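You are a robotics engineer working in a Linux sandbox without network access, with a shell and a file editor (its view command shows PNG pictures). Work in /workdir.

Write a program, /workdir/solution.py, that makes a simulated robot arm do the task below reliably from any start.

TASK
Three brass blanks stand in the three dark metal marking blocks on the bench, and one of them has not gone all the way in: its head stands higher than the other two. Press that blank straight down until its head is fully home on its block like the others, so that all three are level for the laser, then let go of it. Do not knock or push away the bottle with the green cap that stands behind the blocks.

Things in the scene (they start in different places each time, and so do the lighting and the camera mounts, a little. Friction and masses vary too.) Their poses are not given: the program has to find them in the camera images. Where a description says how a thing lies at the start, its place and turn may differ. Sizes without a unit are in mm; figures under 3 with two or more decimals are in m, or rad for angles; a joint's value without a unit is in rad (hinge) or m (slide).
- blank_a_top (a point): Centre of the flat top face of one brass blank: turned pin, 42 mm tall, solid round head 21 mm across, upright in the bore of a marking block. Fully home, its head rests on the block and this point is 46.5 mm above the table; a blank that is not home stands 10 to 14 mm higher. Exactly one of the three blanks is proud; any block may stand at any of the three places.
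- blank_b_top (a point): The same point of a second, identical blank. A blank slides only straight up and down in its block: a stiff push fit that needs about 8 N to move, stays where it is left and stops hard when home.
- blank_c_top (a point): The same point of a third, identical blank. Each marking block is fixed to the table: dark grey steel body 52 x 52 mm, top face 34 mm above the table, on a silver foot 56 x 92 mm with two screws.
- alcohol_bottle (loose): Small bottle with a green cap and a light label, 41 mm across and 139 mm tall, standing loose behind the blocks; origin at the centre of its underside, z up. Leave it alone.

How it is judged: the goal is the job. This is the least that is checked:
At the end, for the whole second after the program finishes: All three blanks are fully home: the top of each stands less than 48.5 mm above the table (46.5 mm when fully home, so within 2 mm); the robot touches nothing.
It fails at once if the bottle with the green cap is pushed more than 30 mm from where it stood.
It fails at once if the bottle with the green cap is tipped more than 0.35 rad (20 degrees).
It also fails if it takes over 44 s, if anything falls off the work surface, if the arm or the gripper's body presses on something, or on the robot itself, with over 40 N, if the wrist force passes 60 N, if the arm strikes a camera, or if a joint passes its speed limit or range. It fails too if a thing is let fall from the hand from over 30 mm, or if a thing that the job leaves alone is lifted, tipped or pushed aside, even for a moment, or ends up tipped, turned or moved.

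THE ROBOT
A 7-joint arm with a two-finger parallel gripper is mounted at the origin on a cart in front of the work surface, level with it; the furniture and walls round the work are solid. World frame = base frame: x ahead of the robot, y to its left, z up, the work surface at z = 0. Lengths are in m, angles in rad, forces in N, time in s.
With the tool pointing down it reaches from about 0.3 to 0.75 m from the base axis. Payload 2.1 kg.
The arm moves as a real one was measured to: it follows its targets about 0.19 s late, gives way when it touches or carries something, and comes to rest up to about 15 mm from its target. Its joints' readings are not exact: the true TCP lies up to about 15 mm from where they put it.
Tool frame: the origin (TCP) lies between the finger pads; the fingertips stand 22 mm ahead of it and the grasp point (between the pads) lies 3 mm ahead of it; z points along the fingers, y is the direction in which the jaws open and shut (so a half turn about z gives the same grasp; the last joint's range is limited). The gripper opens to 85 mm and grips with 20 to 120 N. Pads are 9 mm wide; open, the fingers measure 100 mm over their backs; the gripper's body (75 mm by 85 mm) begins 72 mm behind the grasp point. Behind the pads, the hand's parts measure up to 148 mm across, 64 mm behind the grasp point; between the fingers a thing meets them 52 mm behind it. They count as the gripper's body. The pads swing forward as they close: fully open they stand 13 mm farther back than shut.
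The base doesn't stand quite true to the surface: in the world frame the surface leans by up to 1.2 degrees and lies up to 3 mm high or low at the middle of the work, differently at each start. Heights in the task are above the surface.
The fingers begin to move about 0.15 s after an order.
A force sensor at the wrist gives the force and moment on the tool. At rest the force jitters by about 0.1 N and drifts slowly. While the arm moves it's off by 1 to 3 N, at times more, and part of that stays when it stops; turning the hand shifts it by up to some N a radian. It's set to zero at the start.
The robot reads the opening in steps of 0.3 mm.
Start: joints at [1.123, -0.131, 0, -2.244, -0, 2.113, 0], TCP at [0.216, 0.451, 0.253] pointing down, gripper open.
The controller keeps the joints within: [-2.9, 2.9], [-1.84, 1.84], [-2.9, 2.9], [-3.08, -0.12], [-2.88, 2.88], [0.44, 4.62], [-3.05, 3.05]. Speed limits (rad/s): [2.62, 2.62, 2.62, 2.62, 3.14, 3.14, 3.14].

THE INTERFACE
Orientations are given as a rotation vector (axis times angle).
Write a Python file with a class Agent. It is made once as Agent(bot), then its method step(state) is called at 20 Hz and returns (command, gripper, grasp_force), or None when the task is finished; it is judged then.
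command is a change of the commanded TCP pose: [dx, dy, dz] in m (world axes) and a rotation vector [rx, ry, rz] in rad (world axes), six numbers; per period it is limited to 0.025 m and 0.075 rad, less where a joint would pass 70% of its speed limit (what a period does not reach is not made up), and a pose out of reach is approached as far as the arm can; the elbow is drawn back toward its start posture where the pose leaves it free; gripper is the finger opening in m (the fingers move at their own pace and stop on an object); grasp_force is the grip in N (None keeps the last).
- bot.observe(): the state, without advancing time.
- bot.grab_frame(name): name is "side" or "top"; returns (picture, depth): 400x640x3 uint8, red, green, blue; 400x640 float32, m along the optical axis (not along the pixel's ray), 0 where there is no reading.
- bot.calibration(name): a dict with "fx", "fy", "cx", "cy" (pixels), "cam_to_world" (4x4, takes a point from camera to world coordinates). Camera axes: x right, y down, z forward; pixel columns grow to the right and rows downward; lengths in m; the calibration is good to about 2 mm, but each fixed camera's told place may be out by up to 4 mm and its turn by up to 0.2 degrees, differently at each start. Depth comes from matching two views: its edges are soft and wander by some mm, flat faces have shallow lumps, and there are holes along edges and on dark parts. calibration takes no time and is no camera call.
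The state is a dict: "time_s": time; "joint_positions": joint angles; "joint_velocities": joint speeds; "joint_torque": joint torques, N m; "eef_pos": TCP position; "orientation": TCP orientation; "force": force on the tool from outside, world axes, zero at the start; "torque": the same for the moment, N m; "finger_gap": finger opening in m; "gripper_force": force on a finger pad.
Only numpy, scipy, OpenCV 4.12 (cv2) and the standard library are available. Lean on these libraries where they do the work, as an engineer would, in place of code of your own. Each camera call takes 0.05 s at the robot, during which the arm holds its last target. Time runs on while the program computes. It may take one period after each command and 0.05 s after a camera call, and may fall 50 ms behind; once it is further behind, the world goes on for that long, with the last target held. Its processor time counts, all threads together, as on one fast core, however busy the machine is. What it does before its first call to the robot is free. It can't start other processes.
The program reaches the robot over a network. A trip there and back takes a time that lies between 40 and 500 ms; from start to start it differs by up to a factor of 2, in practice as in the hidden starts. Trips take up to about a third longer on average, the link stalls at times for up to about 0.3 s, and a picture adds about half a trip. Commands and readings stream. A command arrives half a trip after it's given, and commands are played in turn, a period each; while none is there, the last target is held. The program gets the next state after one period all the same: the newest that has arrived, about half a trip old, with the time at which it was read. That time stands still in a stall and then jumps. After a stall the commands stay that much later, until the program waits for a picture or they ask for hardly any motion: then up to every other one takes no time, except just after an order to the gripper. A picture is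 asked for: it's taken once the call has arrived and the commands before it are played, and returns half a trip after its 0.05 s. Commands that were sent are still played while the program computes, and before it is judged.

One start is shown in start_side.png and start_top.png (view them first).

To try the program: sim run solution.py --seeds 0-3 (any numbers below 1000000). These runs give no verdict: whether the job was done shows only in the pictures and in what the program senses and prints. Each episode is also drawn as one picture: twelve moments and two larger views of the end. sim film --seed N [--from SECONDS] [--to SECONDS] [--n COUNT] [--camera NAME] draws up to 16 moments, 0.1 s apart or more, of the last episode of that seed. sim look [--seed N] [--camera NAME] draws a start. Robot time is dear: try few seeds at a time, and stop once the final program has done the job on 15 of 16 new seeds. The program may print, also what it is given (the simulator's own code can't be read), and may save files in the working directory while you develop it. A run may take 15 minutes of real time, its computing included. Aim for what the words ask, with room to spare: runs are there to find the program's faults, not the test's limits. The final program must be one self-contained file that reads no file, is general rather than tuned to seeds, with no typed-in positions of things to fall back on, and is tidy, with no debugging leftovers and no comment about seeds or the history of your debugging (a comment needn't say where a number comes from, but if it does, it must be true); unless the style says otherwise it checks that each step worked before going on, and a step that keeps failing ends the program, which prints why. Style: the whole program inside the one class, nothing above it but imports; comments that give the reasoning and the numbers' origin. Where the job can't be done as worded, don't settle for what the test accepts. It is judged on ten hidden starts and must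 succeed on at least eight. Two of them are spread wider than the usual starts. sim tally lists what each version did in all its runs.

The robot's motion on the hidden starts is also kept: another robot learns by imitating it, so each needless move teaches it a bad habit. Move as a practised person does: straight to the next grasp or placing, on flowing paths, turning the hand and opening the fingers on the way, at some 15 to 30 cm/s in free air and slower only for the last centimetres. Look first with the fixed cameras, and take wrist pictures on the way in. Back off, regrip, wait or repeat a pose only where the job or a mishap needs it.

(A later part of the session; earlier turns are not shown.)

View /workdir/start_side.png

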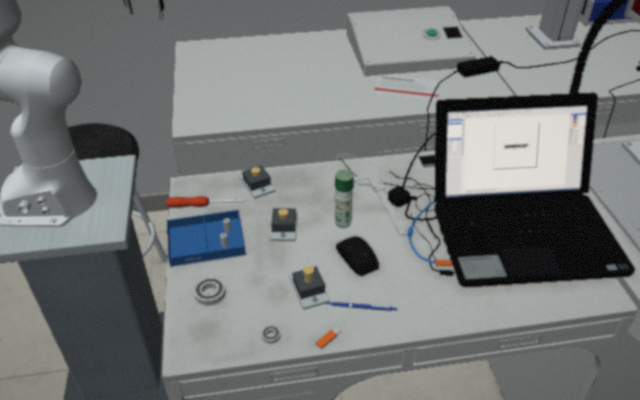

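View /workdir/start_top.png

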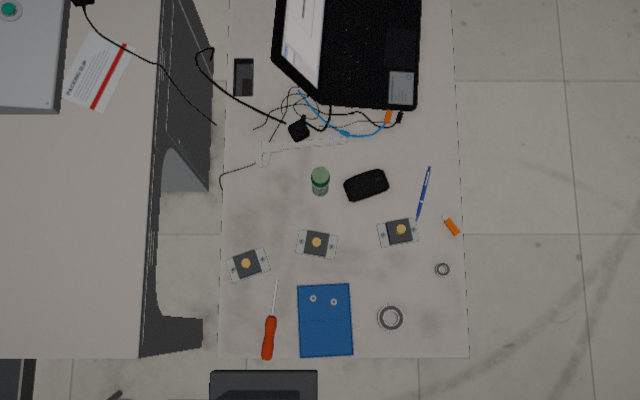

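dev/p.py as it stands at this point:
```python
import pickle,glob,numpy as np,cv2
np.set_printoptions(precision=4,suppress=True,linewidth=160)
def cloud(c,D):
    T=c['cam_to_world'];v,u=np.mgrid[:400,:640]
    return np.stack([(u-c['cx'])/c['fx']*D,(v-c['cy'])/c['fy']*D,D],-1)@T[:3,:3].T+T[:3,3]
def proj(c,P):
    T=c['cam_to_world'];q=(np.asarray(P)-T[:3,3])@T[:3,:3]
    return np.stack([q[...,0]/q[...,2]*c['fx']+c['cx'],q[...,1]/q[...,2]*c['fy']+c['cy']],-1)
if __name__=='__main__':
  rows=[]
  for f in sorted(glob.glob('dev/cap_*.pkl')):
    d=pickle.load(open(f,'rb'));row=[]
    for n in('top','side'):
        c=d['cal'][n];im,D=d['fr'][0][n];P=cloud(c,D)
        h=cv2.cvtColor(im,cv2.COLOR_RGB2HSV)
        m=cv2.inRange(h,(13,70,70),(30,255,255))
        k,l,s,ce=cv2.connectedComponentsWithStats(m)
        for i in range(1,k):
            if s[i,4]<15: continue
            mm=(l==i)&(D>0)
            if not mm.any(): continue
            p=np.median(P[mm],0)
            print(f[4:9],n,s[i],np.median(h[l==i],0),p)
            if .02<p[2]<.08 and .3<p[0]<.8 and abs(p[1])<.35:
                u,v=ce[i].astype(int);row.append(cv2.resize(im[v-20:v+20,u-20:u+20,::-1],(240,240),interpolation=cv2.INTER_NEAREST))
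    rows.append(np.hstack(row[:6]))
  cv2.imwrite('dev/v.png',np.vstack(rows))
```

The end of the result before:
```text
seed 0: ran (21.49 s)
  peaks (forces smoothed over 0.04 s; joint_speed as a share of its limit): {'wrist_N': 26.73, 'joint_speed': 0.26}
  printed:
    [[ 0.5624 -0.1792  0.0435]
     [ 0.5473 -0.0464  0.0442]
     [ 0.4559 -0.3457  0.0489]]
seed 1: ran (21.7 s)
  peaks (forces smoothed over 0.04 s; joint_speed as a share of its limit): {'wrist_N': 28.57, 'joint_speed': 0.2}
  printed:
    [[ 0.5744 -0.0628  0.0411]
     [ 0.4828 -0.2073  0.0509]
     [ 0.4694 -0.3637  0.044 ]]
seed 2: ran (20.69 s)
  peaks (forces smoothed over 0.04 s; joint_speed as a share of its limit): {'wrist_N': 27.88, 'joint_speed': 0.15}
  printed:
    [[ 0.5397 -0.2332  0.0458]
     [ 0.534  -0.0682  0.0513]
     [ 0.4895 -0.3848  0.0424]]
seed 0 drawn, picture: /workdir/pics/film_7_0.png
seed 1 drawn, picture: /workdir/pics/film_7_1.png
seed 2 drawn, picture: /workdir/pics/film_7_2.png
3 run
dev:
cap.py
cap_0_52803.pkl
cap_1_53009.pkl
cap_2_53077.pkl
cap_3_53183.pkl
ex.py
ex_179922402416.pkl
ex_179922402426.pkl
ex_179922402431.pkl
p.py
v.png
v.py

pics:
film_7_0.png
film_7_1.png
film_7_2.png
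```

```bash
cd /workdir; cat > dev/v2.py <<'E'
import sys;sys.path.insert(0,'dev')
from p import *
from scipy.spatial.transform import Rotation as R
rows=[]
for f in sorted(glob.glob('dev/ex_*.pkl')):
    d=pickle.load(open(f,'rb'));print(f,d['tgt'])
    for st,p in d['log'][::8]:
        print('%.2f'%st['time_s'],p,(st['eef_pos']-p)*1000,'z',round(st['eef_pos'][2],4),st['force'].round(1),st['torque'].round(2),(R.from_rotvec(st['orientation'])*R.from_rotvec([np.pi,0,0])).as_rotvec().round(3))
    row=[]
    for k,n in((2,'top'),(1,'side'),(2,'side'),(3,'side')):
        fr,st,p=d['fr'][k];c=d['cal'][n];im=fr[n][0][...,::-1]
        tip=st['eef_pos']+R.from_rotvec(st['orientation']).apply([0,0,.022])
        uv=proj(c,tip);u,v=uv.astype(int);r=100 if n=='top' else 50;o=0 if n=='top' else 20
        big=cv2.resize(np.pad(im,((200,200),(200,200),(0,0)))[v+200-r-o:v+200+r-o,u+200-r:u+200+r],(500,500),interpolation=cv2.INTER_CUBIC)
        cv2.circle(big,tuple(((uv-[u-r,v-r-o]+.5)*250/r).astype(int)),3,(0,0,255),-1);row.append(big)
    rows.append(np.hstack(row))
cv2.imwrite('dev/v.png',np.vstack(rows))
E
python3 dev/v2.py
```

View /workdir/dev/v.png

View /workdir/pics/film_7_0.png

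```text
dev/ex_179922402416.pkl [ 0.4559 -0.3457  0.0489]
0.00 [0.2165 0.4499 0.253 ] [-0.1453  0.4828  0.0322] z 0.2531 [0. 0. 0.] [-0.   -0.   -0.01] [-0.     0.001  1.123]
1.32 [0.2272 0.4143 0.2507] [-10.8458  36.0929   2.407 ] z 0.2531 [-0.  -0.  -0.1] [-0.01 -0.   -0.  ] [-0.     0.001  1.123]
1.71 [0.2519 0.3324 0.2452] [-30.7137 108.2407   2.9789] z 0.2482 [ 0.2  1.1 -0.4] [0.09 0.   0.01] [-0.005  0.011  1.105]
2.08 [0.2862 0.2183 0.2376] [-44.6699 167.9486   6.2506] z 0.2438 [ 0.2  0.4 -0.4] [ 0.07 -0.02 -0.01] [-0.006  0.028  1.015]
2.48 [0.3259 0.0864 0.2288] [-54.1477 205.6473  10.9997] z 0.2398 [-0.1  0.8 -0. ] [ 0.07 -0.04 -0.02] [-0.006  0.026  0.874]
2.88 [ 0.3666 -0.049   0.2198] [-55.7191 221.1825  11.819 ] z 0.2316 [ 1.9 -1.3 -0. ] [ 0.01 -0.08  0.  ] [-0.002  0.014  0.705]
3.31 [ 0.4042 -0.1737  0.2115] [-59.5349 196.9021  11.7783] z 0.2232 [ 3.3 -2.5 -0.3] [-0.05 -0.08 -0.01] [0.009 0.008 0.501]
3.67 [ 0.4342 -0.2735  0.2048] [-62.0189 180.7309  14.4643] z 0.2193 [ 1.1 -2.5  0.2] [-0.07 -0.07  0.  ] [ 0.019 -0.016  0.335]
4.08 [ 0.4524 -0.3341  0.2008] [-47.6085 126.1235  11.9463] z 0.2127 [ 3.5 -3.   1.3] [-0.09 -0.09 -0.03] [ 0.01  -0.015  0.174]
4.51 [ 0.4559 -0.3457  0.2   ] [-21.5093  44.347    5.3614] z 0.2054 [ 3.3 -2.7 -0.4] [-0.11 -0.1  -0.04] [-0.    -0.011  0.044]
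4.90 [ 0.4559 -0.3457  0.2   ] [-5.8962  2.9719 -1.9159] z 0.1981 [ 3.3 -3.3  0.2] [-0.08 -0.11 -0.04] [-0.018 -0.004 -0.006]
5.33 [ 0.4559 -0.3457  0.2   ] [-1.7889  1.3737 -3.3746] z 0.1966 [ 2.8 -2.7 -0.1] [-0.07 -0.1  -0.03] [-0.013 -0.005 -0.005]
6.80 [ 0.4559 -0.3457  0.1761] [ 0.3981  2.3016 19.2387] z 0.1953 [ 2.9 -2.6  0.2] [-0.07 -0.09 -0.05] [-0.002 -0.012 -0.005]
7.17 [ 0.4559 -0.3457  0.1283] [ 0.0947  3.1658 63.913 ] z 0.1922 [ 2.6 -2.3  1.1] [-0.07 -0.1  -0.03] [ 0.003 -0.008 -0.004]
7.59 [ 0.4559 -0.3457  0.115 ] [-2.4912  2.0727 36.219 ] z 0.1512 [ 2.9 -2.6 -0.3] [-0.08 -0.13 -0.04] [ 0.001  0.013 -0.004]
8.00 [ 0.4559 -0.3457  0.115 ] [-3.3355  1.043  -0.0969] z 0.1149 [ 2.6 -2.8 -0.4] [-0.07 -0.15 -0.04] [-0.003  0.022 -0.003]
8.40 [ 0.4559 -0.3457  0.115 ] [-2.1912  1.3789 -1.8446] z 0.1132 [ 2.8 -2.8  0.4] [-0.08 -0.14 -0.03] [ 0.002  0.016 -0.004]
9.96 [ 0.4559 -0.3457  0.1098] [-0.8759  2.8489  2.3021] z 0.1121 [ 2.8 -2.8  0.2] [-0.1  -0.11 -0.03] [ 0.012  0.009 -0.005]
10.32 [ 0.4559 -0.3457  0.1037] [-0.3658  3.0611  8.2208] z 0.112 [ 2.9 -2.8  0.2] [-0.09 -0.13 -0.04] [ 0.013  0.007 -0.005]
10.76 [ 0.4559 -0.3457  0.0977] [ 0.053   3.3962 10.8023] z 0.1086 [ 2.6 -3.   0.6] [-0.1  -0.12 -0.03] [ 0.015  0.003 -0.005]
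11.18 [ 0.4559 -0.3457  0.0917] [-0.0586  3.3164 10.1446] z 0.1019 [ 2.4 -2.6 -0. ] [-0.11 -0.12 -0.04] [ 0.016  0.003 -0.002]
11.57 [ 0.4559 -0.3457  0.0857] [-0.1256  3.1875 10.3573] z 0.0961 [ 2.7 -2.5  0.2] [-0.09 -0.13 -0.02] [0.016 0.003 0.001]
11.93 [ 0.4559 -0.3457  0.0797] [-0.1937  3.0905 10.9971] z 0.0907 [ 3.2 -2.9  0.3] [-0.09 -0.13 -0.04] [0.016 0.003 0.003]
12.35 [ 0.4559 -0.3457  0.0737] [-0.1993  2.9074 12.0165] z 0.0858 [ 1.3 -1.2  5. ] [ 0.31  0.41 -0.02] [0.016 0.003 0.005]
12.78 [ 0.4559 -0.3457  0.0677] [-0.2341  2.9004 17.8939] z 0.0856 [ 0.8 -1.   7.2] [ 0.4   0.49 -0.02] [0.017 0.002 0.007]
13.17 [ 0.4559 -0.3457  0.0617] [-0.3177  3.023  22.1157] z 0.0839 [ 1.2 -1.2  7.8] [ 0.35  0.4  -0.03] [ 0.015 -0.001  0.007]
13.56 [ 0.4559 -0.3457  0.0557] [-0.2737  3.0962 22.7663] z 0.0785 [ 1.  -1.1  7.7] [ 0.34  0.39 -0.02] [ 0.014 -0.001  0.007]
13.93 [ 0.4559 -0.3457  0.0497] [-0.1466  3.0583 23.9309] z 0.0737 [-0.6  0.2 13.5] [ 0.8   0.95 -0.02] [ 0.014 -0.001  0.007]
14.38 [ 0.4559 -0.3457  0.0437] [-0.1866  3.0802 29.8396] z 0.0736 [-0.7  0.3 14.7] [ 0.84  0.96 -0.04] [ 0.014 -0.001  0.007]
14.75 [ 0.4559 -0.3457  0.0377] [-0.1971  3.0432 35.6977] z 0.0734 [-1.9  1.1 18.7] [ 1.12  1.32 -0.02] [ 0.013 -0.002  0.006]
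15.13 [ 0.4559 -0.3457  0.0362] [-0.1876  3.     37.0626] z 0.0733 [-2.9  2.  22.8] [ 1.39  1.63 -0.02] [ 0.013 -0.002  0.006]
15.53 [ 0.4559 -0.3457  0.0362] [-0.1786  2.9865 36.9737] z 0.0732 [-3.6  2.4 25.2] [1.54 1.84 0.01] [ 0.013 -0.003  0.006]
17.03 [ 0.4559 -0.3457  0.0389] [-0.1672  2.9918 34.3358] z 0.0732 [-3.6  2.5 25.7] [ 1.58  1.85 -0.  ] [ 0.012 -0.002  0.006]
17.43 [ 0.4559 -0.3457  0.0831] [-0.1698  2.9932 -9.9292] z 0.0732 [-3.7  2.5 25.6] [1.57 1.85 0.  ] [ 0.012 -0.002  0.006]
17.79 [ 0.4559 -0.3457  0.1274] [ -0.0069   2.9888 -53.5535] z 0.0738 [-1.3  0.6  7.8] [ 0.89  1.09 -0.02] [ 0.012 -0.003  0.007]
18.23 [ 0.4559 -0.3457  0.13  ] [  4.0208   0.1368 -27.2659] z 0.1027 [ 2.3 -3.8 -0.6] [-0.09 -0.1  -0.04] [ 0.005 -0.012  0.009]
18.63 [ 0.4559 -0.3457  0.13  ] [ 3.7226  0.4384 -3.6838] z 0.1263 [ 2.8 -2.4 -0.2] [-0.07 -0.09 -0.03] [ 0.003 -0.017  0.009]
dev/ex_179922402426.pkl [ 0.534  -0.0682  0.0513]
0.00 [0.2165 0.4501 0.253 ] [-0.1926  0.3145  0.0322] z 0.2531 [0. 0. 0.] [ 0.    0.01 -0.  ] [-0.     0.001  1.123]
1.16 [0.2307 0.4269 0.2507] [-14.3958  23.5089   2.4049] z 0.2531 [-0.  -0.   0.1] [-0.01  0.01 -0.  ] [-0.     0.001  1.123]
1.55 [0.2634 0.3735 0.2452] [-39.8579  68.7431   3.7275] z 0.2489 [-0.1  0.8 -0.7] [ 0.05 -0.   -0.  ] [-0.004  0.01   1.102]
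1.94 [0.3089 0.2992 0.2376] [-57.1075 101.0344   5.9401] z 0.2435 [-1.7  0.3 -0.4] [ 0.04 -0.01  0.  ] [-0.004  0.027  1.008]
2.36 [0.3616 0.2133 0.2288] [-64.704  114.1882   8.6235] z 0.2374 [-0.4  0.7 -0.1] [ 0.05 -0.02 -0.01] [-0.003  0.029  0.854]
2.76 [0.4156 0.1251 0.2198] [-68.4158 117.2899   9.7919] z 0.2296 [-0.1  1.3 -1.9] [ 0.01 -0.03 -0.01] [-0.001  0.025  0.664]
3.16 [0.4654 0.0438 0.2115] [-68.9359 109.2457  12.1672] z 0.2236 [ 0.1 -1.2  1. ] [ 0.   -0.06 -0.01] [0.007 0.014 0.462]
3.56 [ 0.5052 -0.0212  0.2048] [-65.0895  89.165    9.8129] z 0.2146 [ 0.3  0.2 -0.2] [ 0.   -0.03 -0.02] [0.009 0.003 0.283]
3.96 [ 0.5293 -0.0607  0.2008] [-46.8613  56.5519   7.2543] z 0.208 [ 0.1 -0.3  0.2] [ 0.01 -0.03 -0.01] [-0.007  0.002  0.135]
4.35 [ 0.534  -0.0682  0.2   ] [-21.2004  16.5237   2.086 ] z 0.2021 [-1.2 -0.6 -0.5] [ 0.02 -0.06 -0.  ] [-0.009  0.004  0.031]
4.76 [ 0.534  -0.0682  0.2   ] [-7.0525 -1.9273 -1.6471] z 0.1984 [-0.6 -0.6  0.1] [ 0.04 -0.05 -0.01] [-0.014  0.004 -0.008]
5.15 [ 0.534  -0.0682  0.2   ] [-5.8696 -0.8143 -1.772 ] z 0.1982 [-0.9 -0.6 -0. ] [ 0.04 -0.03  0.01] [-0.014  0.003 -0.005]
6.45 [ 0.534  -0.0682  0.1761] [-5.775  -0.7518 22.0459] z 0.1981 [-0.9 -0.6  0.2] [ 0.04 -0.03 -0.01] [-0.012  0.003 -0.006]
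6.85 [ 0.534  -0.0682  0.1283] [-5.0283 -1.1547 61.7893] z 0.1901 [-0.3 -0.6  1.1] [ 0.05 -0.06 -0.  ] [-0.014  0.009 -0.006]
7.26 [ 0.534  -0.0682  0.115 ] [-3.435  -1.1215 27.2824] z 0.1423 [-0.8 -1.1  0.5] [ 0.05 -0.07 -0.02] [-0.015  0.014 -0.009]
7.63 [ 0.534  -0.0682  0.115 ] [-3.2538 -1.5781 -0.7782] z 0.1142 [-0.7 -0.7 -0.3] [ 0.04 -0.05 -0.02] [-0.016  0.018 -0.008]
8.02 [ 0.534  -0.0682  0.115 ] [-2.6722 -1.1979 -1.2618] z 0.1137 [-0.9 -0.7  0.2] [ 0.06 -0.05 -0.01] [-0.013  0.016 -0.009]
9.35 [ 0.534  -0.0682  0.1098] [-2.5284 -0.327   3.6274] z 0.1134 [-0.7 -0.6  0. ] [ 0.05 -0.05 -0.03] [-0.007  0.015 -0.01 ]
9.76 [ 0.534  -0.0682  0.1037] [-1.9314 -0.0182  9.158 ] z 0.1129 [-1.  -0.8  0.1] [ 0.04 -0.05 -0.01] [-0.006  0.013 -0.01 ]
10.10 [ 0.534  -0.0682  0.0977] [-1.967   0.0413 11.1829] z 0.1089 [-0.7 -0.7 -0. ] [ 0.04 -0.05 -0.01] [-0.005  0.013 -0.01 ]
10.56 [ 0.534  -0.0682  0.0917] [-1.9554  0.3003 10.5548] z 0.1023 [-0.7 -0.6 -0.1] [ 0.03 -0.04 -0.01] [-0.004  0.013 -0.01 ]
10.96 [ 0.534  -0.0682  0.0857] [-1.8748  0.4687 10.5451] z 0.0963 [-0.7 -0.8  0.3] [ 0.03 -0.05 -0.01] [-0.002  0.013 -0.01 ]
11.36 [ 0.534  -0.0682  0.0797] [-1.8174  0.6237 10.5586] z 0.0903 [-1.  -0.9 -0.1] [ 0.04 -0.06 -0.03] [-0.001  0.013 -0.01 ]
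11.76 [ 0.534  -0.0682  0.0737] [-1.6987  0.7513 10.9357] z 0.0847 [-3.  -0.3  4.8] [0.04 0.59 0.01] [-0.     0.012 -0.01 ]
12.16 [ 0.534  -0.0682  0.0677] [-1.7428  0.7118 16.8617] z 0.0846 [-3.2 -0.4  6.8] [0.09 0.71 0.01] [ 0.001  0.012 -0.011]
12.50 [ 0.534  -0.0682  0.0617] [-1.8433  0.7391 21.8876] z 0.0836 [-2.9 -0.9  7.4] [0.08 0.64 0.  ] [ 0.002  0.009 -0.011]
12.95 [ 0.534  -0.0682  0.0557] [-1.8297  0.8732 22.274 ] z 0.078 [-2.9 -0.9  7.8] [0.06 0.65 0.01] [ 0.002  0.007 -0.011]
13.31 [ 0.534  -0.0682  0.0497] [-1.7105  0.936  23.4785] z 0.0732 [-5.2 -0.1 12.3] [ 0.15  1.3  -0.  ] [ 0.003  0.007 -0.011]
13.76 [ 0.534  -0.0682  0.0437] [-1.7734  0.9241 29.3835] z 0.0731 [-5.7 -0.3 14.9] [0.15 1.47 0.  ] [ 0.004  0.007 -0.012]
14.12 [ 0.534  -0.0682  0.0377] [-1.7692  0.9132 35.2891] z 0.073 [-7.2 -0.2 19.2] [0.23 1.96 0.01] [ 0.004  0.006 -0.012]
14.56 [ 0.534  -0.0682  0.037 ] [-1.7633  0.8854 35.9125] z 0.0729 [-8.9  0.1 24.3] [0.31 2.5  0.02] [ 0.005  0.006 -0.013]
14.96 [ 0.534  -0.0682  0.037 ] [-1.774   0.8756 35.8579] z 0.0729 [-9.7  0.2 26.3] [0.34 2.71 0.02] [ 0.005  0.005 -0.013]
16.30 [ 0.534  -0.0682  0.0426] [-1.7776  0.8588 30.1977] z 0.0728 [-9.7  0.1 26.6] [0.31 2.73 0.03] [ 0.006  0.005 -0.013]
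16.65 [ 0.534  -0.0682  0.0905] [ -1.7612   0.8644 -17.57  ] z 0.0729 [-9.5  0.1 25.2] [0.29 2.65 0.01] [ 0.006  0.005 -0.013]
17.10 [ 0.534  -0.0682  0.1293] [ -1.2497   1.0803 -55.3688] z 0.074 [-0.6 -0.1 -0.2] [ 0.01 -0.07 -0.01] [ 0.006  0.003 -0.013]
17.49 [ 0.534  -0.0682  0.13  ] [  3.3169   2.1343 -28.1716] z 0.1018 [-0.6 -1.  -0.5] [ 0.03 -0.04 -0.01] [ 0.007 -0.006 -0.011]
17.85 [ 0.534  -0.0682  0.13  ] [ 3.2755  2.2056 -3.6463] z 0.1264 [-1.  -0.5  0.4] [ 0.02 -0.01 -0.01] [ 0.008 -0.012 -0.01 ]
dev/ex_179922402431.pkl [ 0.4828 -0.2073  0.0509]
0.00 [0.2165 0.45   0.253 ] [-0.1616  0.3988  0.0322] z 0.2531 [0. 0. 0.] [ 0.01 -0.01  0.  ] [-0.     0.001  1.123]
1.39 [0.2284 0.4206 0.2507] [-12.0714  29.8247   2.4207] z 0.2531 [ 0.  -0.1  0. ] [0.   0.01 0.01] [-0.     0.001  1.123]
1.77 [0.2559 0.3529 0.2452] [-36.0895  92.1811   4.6007] z 0.2498 [-1.   1.   0.2] [0.06 0.01 0.  ] [-0.004  0.007  1.112]
2.17 [0.294  0.2587 0.2376] [-51.7132 140.1017   6.3986] z 0.244 [ 0.5  1.1 -0.7] [ 0.06  0.   -0.01] [-0.005  0.027  1.024]
2.58 [0.3382 0.1497 0.2288] [-59.0945 161.1184  10.1802] z 0.239 [-0.1  1.4 -0.2] [ 0.05 -0.03 -0.01] [-0.008  0.032  0.87 ]
2.99 [0.3835 0.0378 0.2198] [-62.1525 164.6211  11.6868] z 0.2315 [-2.2 -0.4 -0.3] [ 0.05 -0.04  0.01] [-0.007  0.03   0.679]
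3.38 [ 0.4253 -0.0652  0.2115] [-64.0916 159.7359  13.0522] z 0.2245 [-1.3 -1.9 -0.6] [-0.01 -0.05  0.01] [0.003 0.019 0.497]
3.78 [ 0.4587 -0.1476  0.2048] [-63.4044 136.479   11.6973] z 0.2165 [-1.   0.6  0.3] [-0.03  0.01 -0.  ] [ 0.019 -0.003  0.314]
4.18 [ 0.4789 -0.1977  0.2008] [-47.4999  91.4153   9.4981] z 0.2103 [-2.8 -0.7  0.1] [-0.   -0.01 -0.02] [ 0.    -0.004  0.161]
4.59 [ 0.4828 -0.2073  0.2   ] [-23.1987  33.8089   3.6808] z 0.2037 [-2.2 -1.   0.8] [-0.01 -0.03 -0.01] [-0.002  0.002  0.045]
4.97 [ 0.4828 -0.2073  0.2   ] [-9.0129  2.6204 -0.7114] z 0.1993 [-2.7 -1.1  0.2] [-0.01 -0.02  0.  ] [-0.009  0.005 -0.006]
5.39 [ 0.4828 -0.2073  0.2   ] [-5.7392  1.3267 -1.8102] z 0.1982 [-2.8  0.   0.1] [ 0.04 -0.02 -0.02] [-0.012  0.007 -0.007]
6.94 [ 0.4828 -0.2073  0.1761] [-5.8552  0.8946 22.2893] z 0.1983 [-2.7  0.1  0.1] [ 0.05 -0.02 -0.02] [-0.012  0.007 -0.007]
7.33 [ 0.4828 -0.2073  0.1283] [-6.2336  1.1943 66.2527] z 0.1945 [-3.1 -0.3  0.5] [ 0.04 -0.01 -0.04] [-0.01   0.012 -0.009]
7.75 [ 0.4828 -0.2073  0.115 ] [-3.216   0.2568 43.2975] z 0.1583 [-3.2 -1.3  1.2] [ 0.03 -0.04 -0.02] [-0.01   0.014 -0.009]
8.16 [ 0.4828 -0.2073  0.115 ] [-3.608   0.0131  1.5331] z 0.1165 [-2.1 -0.2 -0.5] [ 0.05 -0.04 -0.01] [-0.01   0.021 -0.008]
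8.54 [ 0.4828 -0.2073  0.115 ] [-2.8766 -0.0729 -1.2246] z 0.1138 [-2.8  0.   0.1] [ 0.02 -0.03 -0.02] [-0.008  0.019 -0.009]
10.10 [ 0.4828 -0.2073  0.1097] [-2.3994  0.8414  3.5095] z 0.1133 [-2.8 -0.1  0.1] [ 0.02 -0.04 -0.03] [-0.002  0.016 -0.01 ]
10.52 [ 0.4828 -0.2073  0.1037] [-1.8744  0.9961  9.4966] z 0.1132 [-2.6 -0.4  0.3] [ 0.02 -0.03 -0.01] [-0.001  0.014 -0.009]
10.89 [ 0.4828 -0.2073  0.0977] [-1.7     1.0916 11.0803] z 0.1088 [-2.6  0.   0.1] [ 0.03 -0.02 -0.04] [-0.     0.013 -0.01 ]
11.31 [ 0.4828 -0.2073  0.0917] [-1.5508  1.2284 10.8136] z 0.1026 [-2.7  0.2  0.3] [ 0.01 -0.03 -0.01] [ 0.001  0.013 -0.01 ]
11.72 [ 0.4828 -0.2073  0.0857] [-1.476   1.3847 10.7155] z 0.0965 [-2.6 -0.7  0.2] [ 0.03 -0.04 -0.  ] [ 0.002  0.012 -0.01 ]
12.10 [ 0.4828 -0.2073  0.0797] [-1.3902  1.5082 10.9617] z 0.0907 [-2.2  0.1 -0.3] [ 0.02 -0.02 -0.02] [ 0.003  0.012 -0.01 ]
12.49 [ 0.4828 -0.2073  0.0737] [-1.2097  1.496  12.8785] z 0.0866 [-4.9  0.6  5.7] [ 0.25  0.61 -0.01] [ 0.004  0.011 -0.01 ]
12.91 [ 0.4828 -0.2073  0.0677] [-1.2656  1.4747 18.6562] z 0.0864 [-4.9  0.6  7.5] [ 0.23  0.71 -0.01] [ 0.005  0.01  -0.011]
13.29 [ 0.4828 -0.2073  0.0617] [-1.3883  1.545  22.336 ] z 0.0841 [-4.7  0.8  7.7] [ 0.21  0.66 -0.02] [ 0.005  0.006 -0.012]
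13.69 [ 0.4828 -0.2073  0.0557] [-1.4463  1.5498 22.593 ] z 0.0783 [-4.7  0.3  7.4] [ 0.2   0.66 -0.01] [ 0.005  0.005 -0.012]
14.12 [ 0.4828 -0.2073  0.0497] [-1.3877  1.485  24.0842] z 0.0738 [-6.9  1.2 12.9] [ 0.41  1.3  -0.02] [ 0.006  0.005 -0.012]
14.51 [ 0.4828 -0.2073  0.0437] [-1.422   1.4515 29.9666] z 0.0737 [-7.5  1.6 15.3] [ 0.51  1.48 -0.02] [ 0.006  0.004 -0.013]
14.86 [ 0.4828 -0.2073  0.0377] [-1.4143  1.4274 35.7781] z 0.0735 [-8.8  2.  19.6] [ 0.67  1.89 -0.03] [ 0.007  0.003 -0.013]
15.30 [ 0.4828 -0.2073  0.037 ] [-1.4021  1.3928 36.2961] z 0.0733 [-10.7   2.7  24.4] [0.87 2.39 0.01] [ 0.007  0.002 -0.014]
15.71 [ 0.4828 -0.2073  0.037 ] [-1.3976  1.3682 36.1975] z 0.0732 [-11.5   3.   26.7] [0.96 2.62 0.  ] [ 0.007  0.001 -0.014]
17.18 [ 0.4828 -0.2073  0.0426] [-1.4007  1.3485 30.5459] z 0.0732 [-11.5   2.9  26.9] [ 0.98  2.63 -0.01] [ 0.008  0.001 -0.014]
17.62 [ 0.4828 -0.2073  0.0905] [ -1.389    1.3397 -17.2189] z 0.0732 [-11.5   3.   26.1] [ 0.98  2.62 -0.01] [ 0.008  0.001 -0.014]
17.99 [ 0.4828 -0.2073  0.1293] [ -1.3655   1.4708 -54.9925] z 0.0743 [-5.6  0.5  2.4] [ 0.18  0.83 -0.01] [ 0.007  0.    -0.012]
18.40 [ 0.4828 -0.2073  0.13  ] [  4.1588   1.4877 -24.5735] z 0.1054 [-1.7 -0.7  0. ] [ 0.02 -0.01 -0.02] [ 0.006 -0.009 -0.009]
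18.77 [ 0.4828 -0.2073  0.13  ] [ 3.6556  1.5842 -3.9116] z 0.1261 [-2.5 -0.1 -0.1] [ 0.02  0.02 -0.04] [ 0.005 -0.014 -0.008]
```

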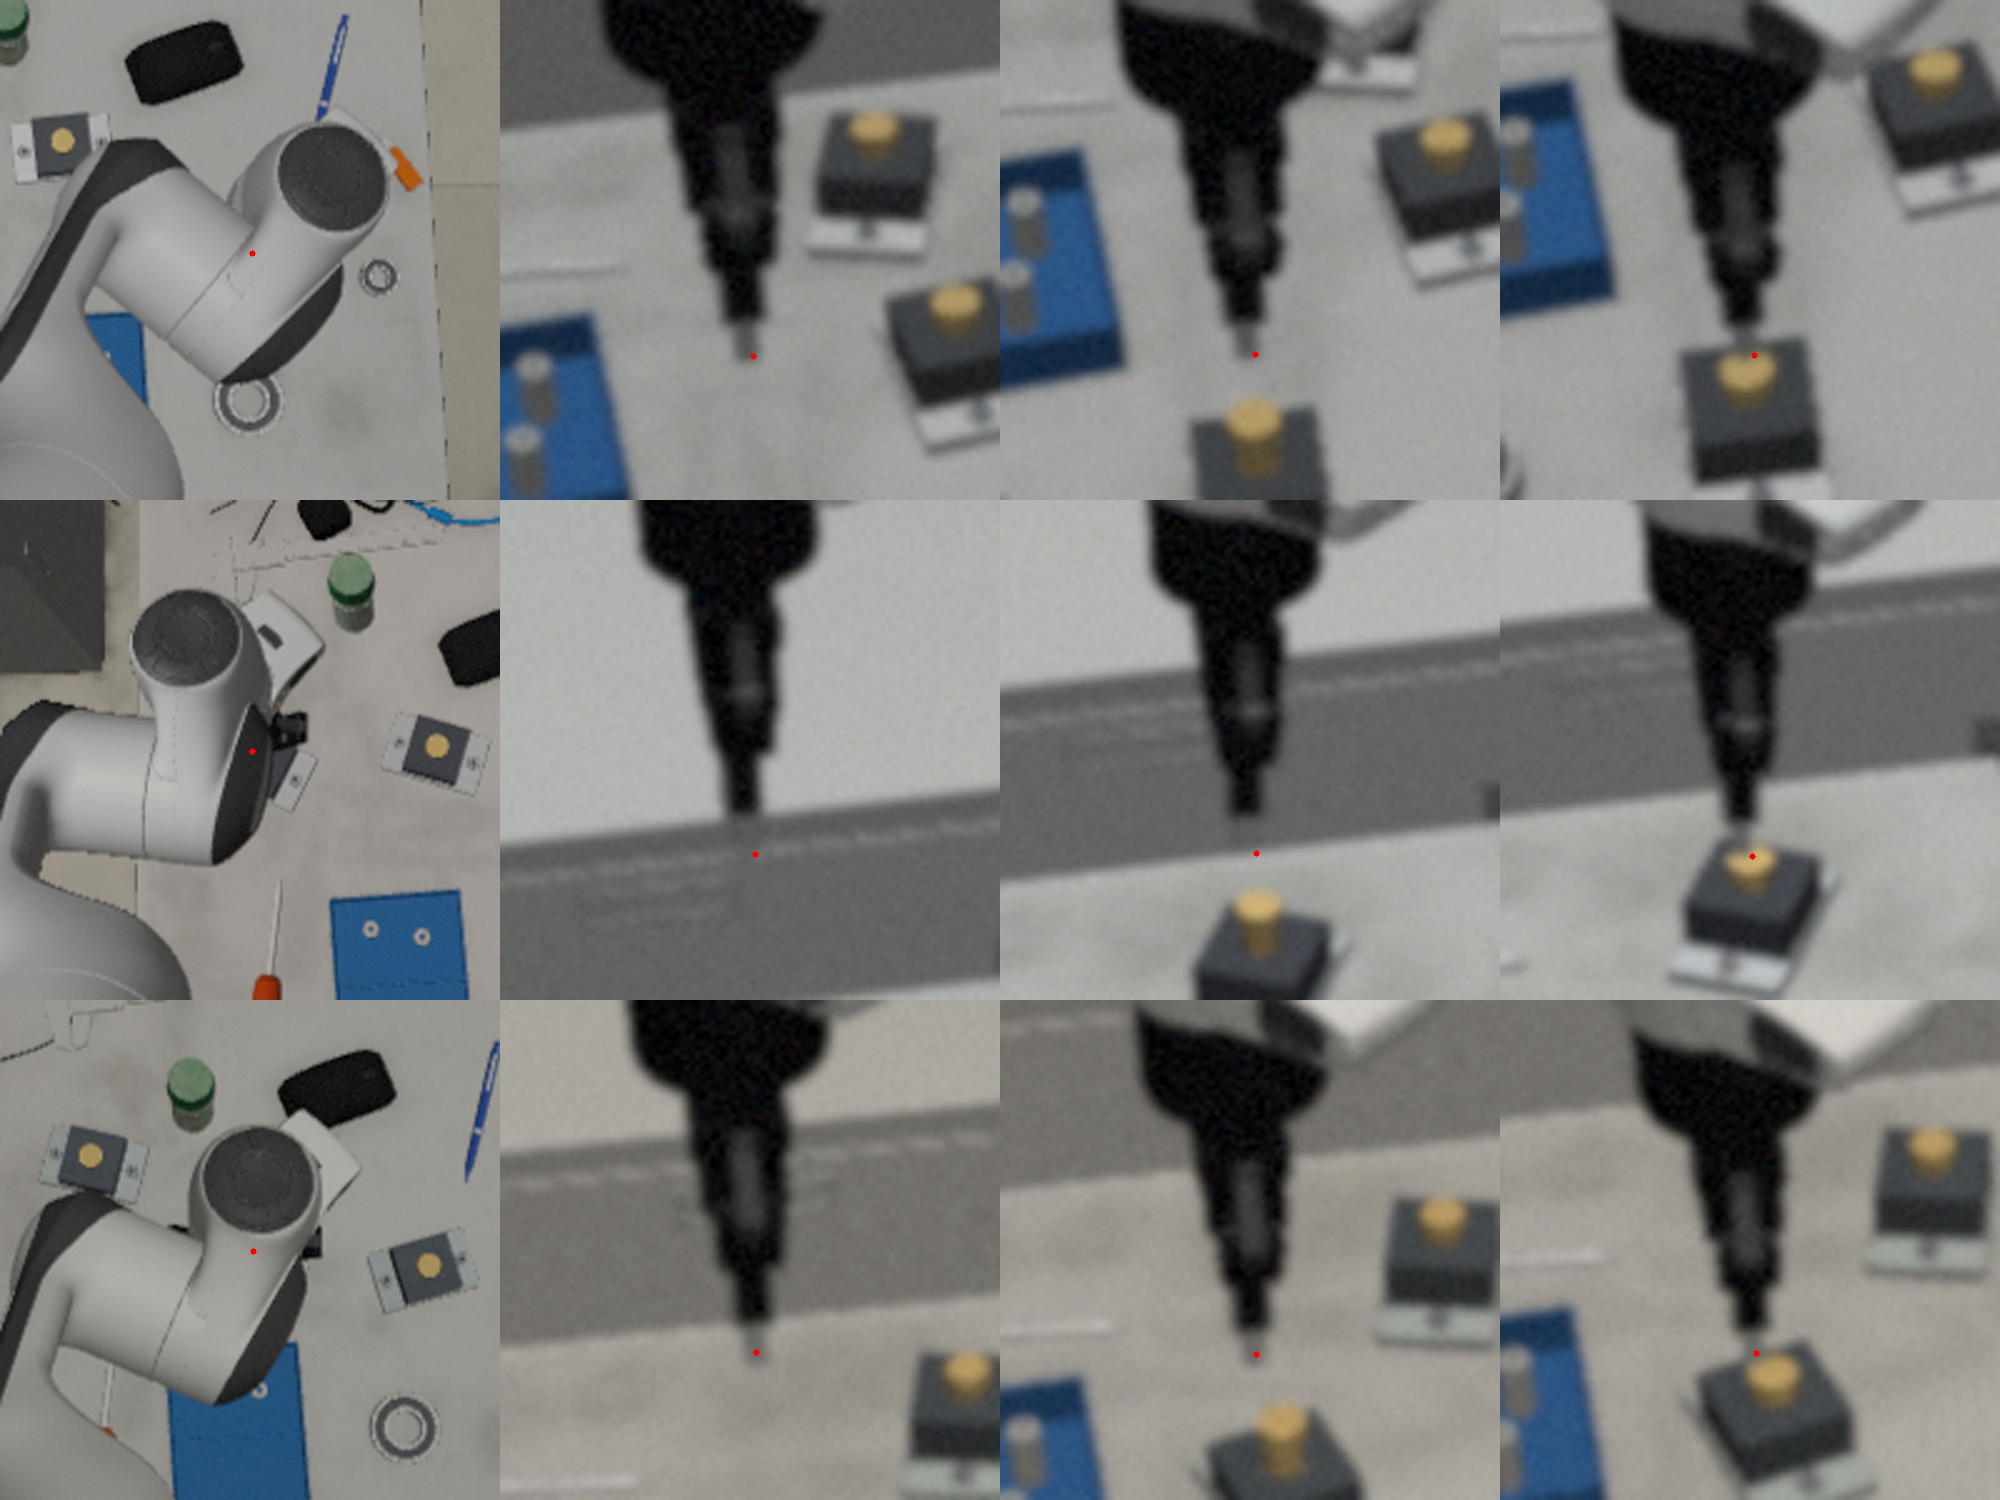

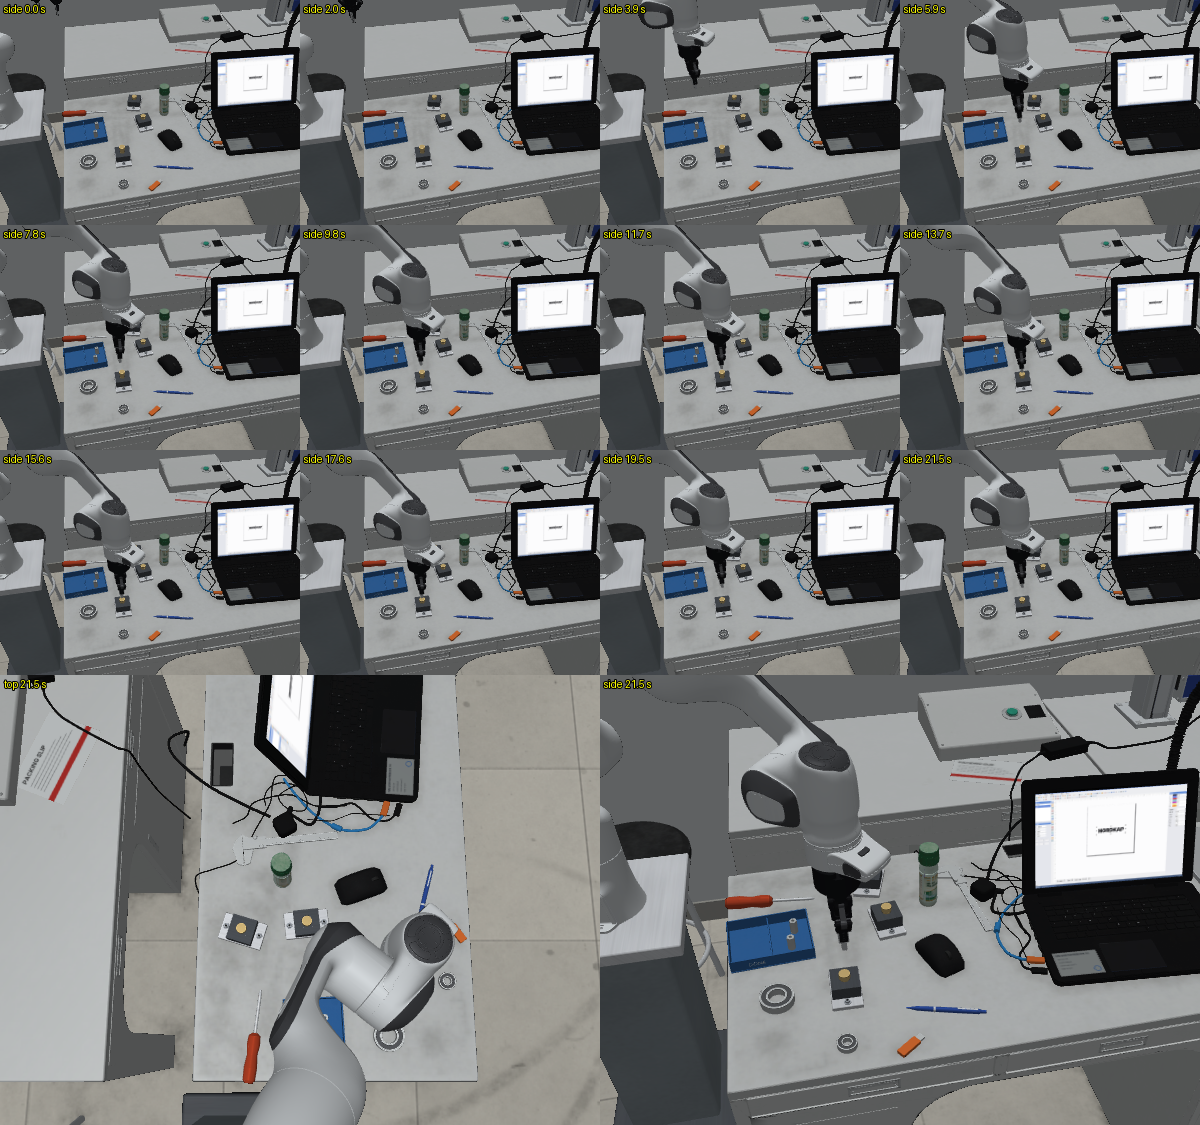

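```bash
cd /workdir; cat > dev/v3.py <<'E'
import sys;sys.path.insert(0,'dev')
from p import *
from scipy.spatial.transform import Rotation as R
import matplotlib;matplotlib.use('Agg');import matplotlib.pyplot as plt
fig,ax=plt.subplots(3,6,figsize=(20,15))
for r,f in enumerate(sorted(glob.glob('dev/ex_*.pkl'))):
    d=pickle.load(open(f,'rb'));c=d['cal']['side']
    for j,k in enumerate((1,2,4)):
        fr,st,p=d['fr'][k];im,D=fr['side'];Rm=R.from_rotvec(st['orientation']).as_matrix()
        Q=(cloud(c,D)-st['eef_pos'])@Rm
        u,v=proj(c,st['eef_pos']).astype(int)
        ax[r,2*j].imshow(np.where(D>0,Q[...,1],np.nan)[max(v-90,0):v+20,u-25:u+25],vmin=-.03,vmax=.09,cmap='jet')
        m=(abs(Q[...,0])<.008)&(abs(Q[...,1])<.1)&(Q[...,2]<.03)&(Q[...,2]>-.17)&(D>0)
        ax[r,2*j+1].scatter(Q[m][:,1],-Q[m][:,2],c=im[m]/255,s=8);ax[r,2*j+1].axis([-.03,.09,-.03,.17]);ax[r,2*j+1].grid()
plt.tight_layout();plt.savefig('dev/v.png',dpi=90)
E
python3 dev/v3.py
```

View /workdir/dev/v.png

```text
Traceback (most recent call last):
  File "/workdir/dev/v3.py", line 4, in <module>
    import matplotlib;matplotlib.use('Agg');import matplotlib.pyplot as plt
    ^^^^^^^^^^^^^^^^^
ModuleNotFoundError: No module named 'matplotlib'
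```

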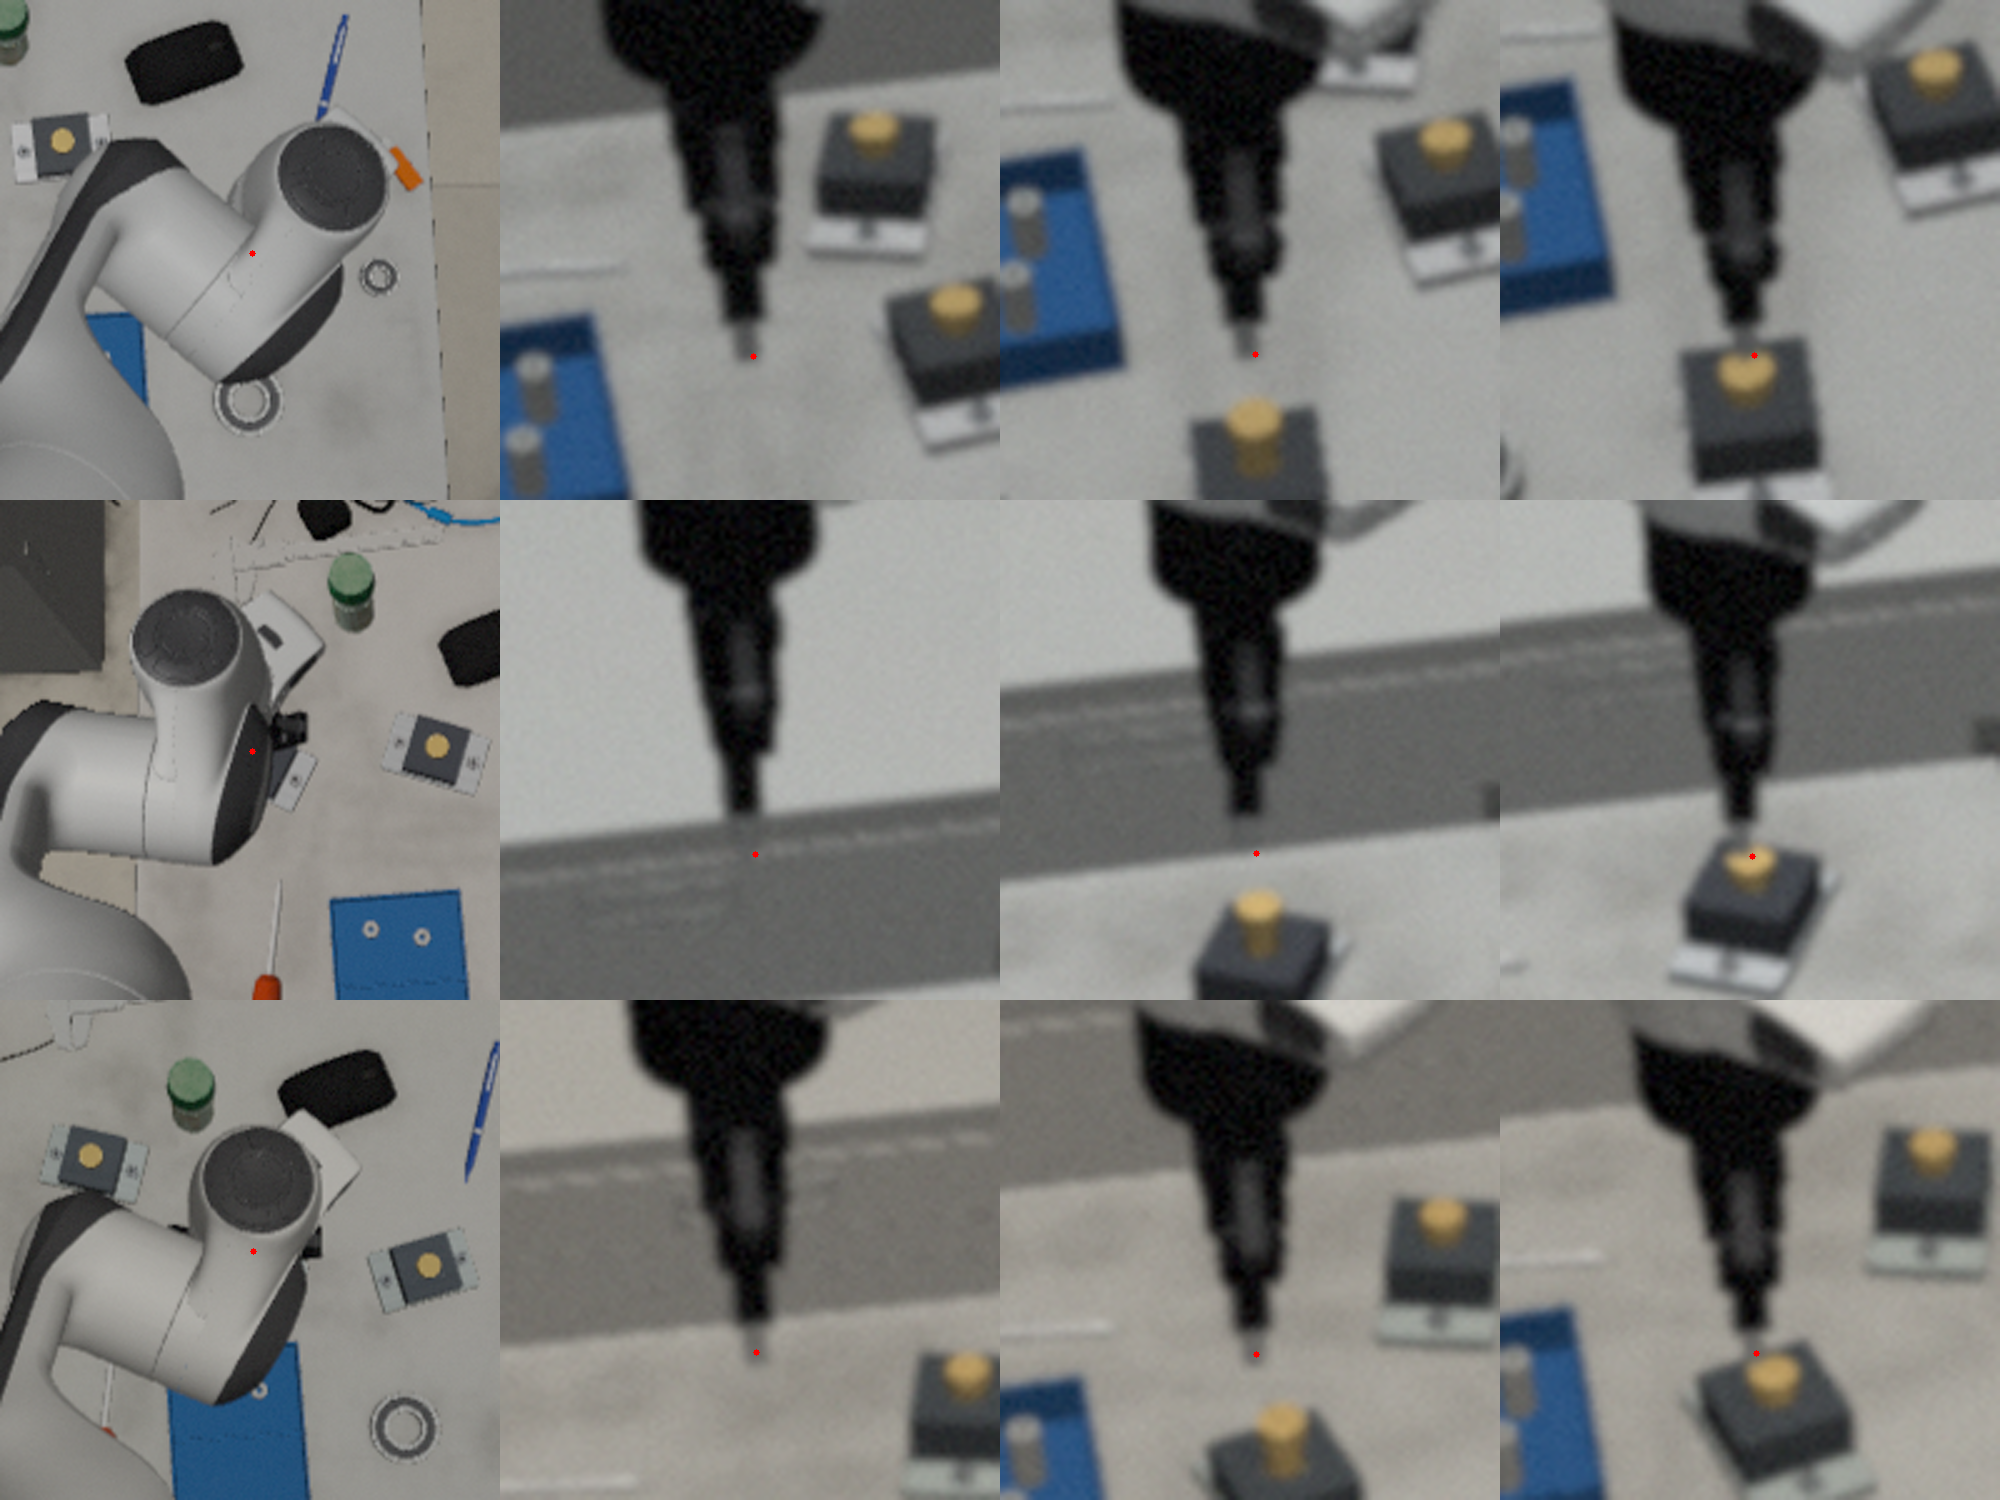

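```bash
cd /workdir; cat > dev/v3.py <<'E'
import sys;sys.path.insert(0,'dev')
from p import *
from scipy.spatial.transform import Rotation as R
rows=[]
for r,f in enumerate(sorted(glob.glob('dev/ex_*.pkl'))):
    d=pickle.load(open(f,'rb'));c=d['cal']['side'];row=[]
    for j,k in enumerate((1,2,4)):
        fr,st,p=d['fr'][k];im,D=fr['side'];Rm=R.from_rotvec(st['orientation']).as_matrix()
        Q=(cloud(c,D)-st['eef_pos'])@Rm
        u,v=proj(c,st['eef_pos']).astype(int)
        z=cv2.applyColorMap(np.clip((Q[...,1]+.03)/.12*255,0,255).astype('u1'),cv2.COLORMAP_JET);z[D==0]=0
        row.append(cv2.resize(z[max(v-80,0):v+20,u-25:u+25],(250,500),interpolation=0))
        m=(abs(Q[...,0])<.008)&(abs(Q[...,1])<.1)&(Q[...,2]<.03)&(Q[...,2]>-.17)&(D>0)
        o=np.full((500,300,3),255,'u1')
        for g in range(0,500,50): o[g]=200; o[:,g%300]=200
        for q in Q[m]: cv2.circle(o,(int((q[1]+.04)*2500),int((q[2]+.16)*2500)),1,(0,0,0),-1)
        row.append(o)
    rows.append(np.hstack(row))
cv2.imwrite('dev/v4.png',np.vstack(rows))
E
python3 dev/v3.py
```

View /workdir/dev/v4.png

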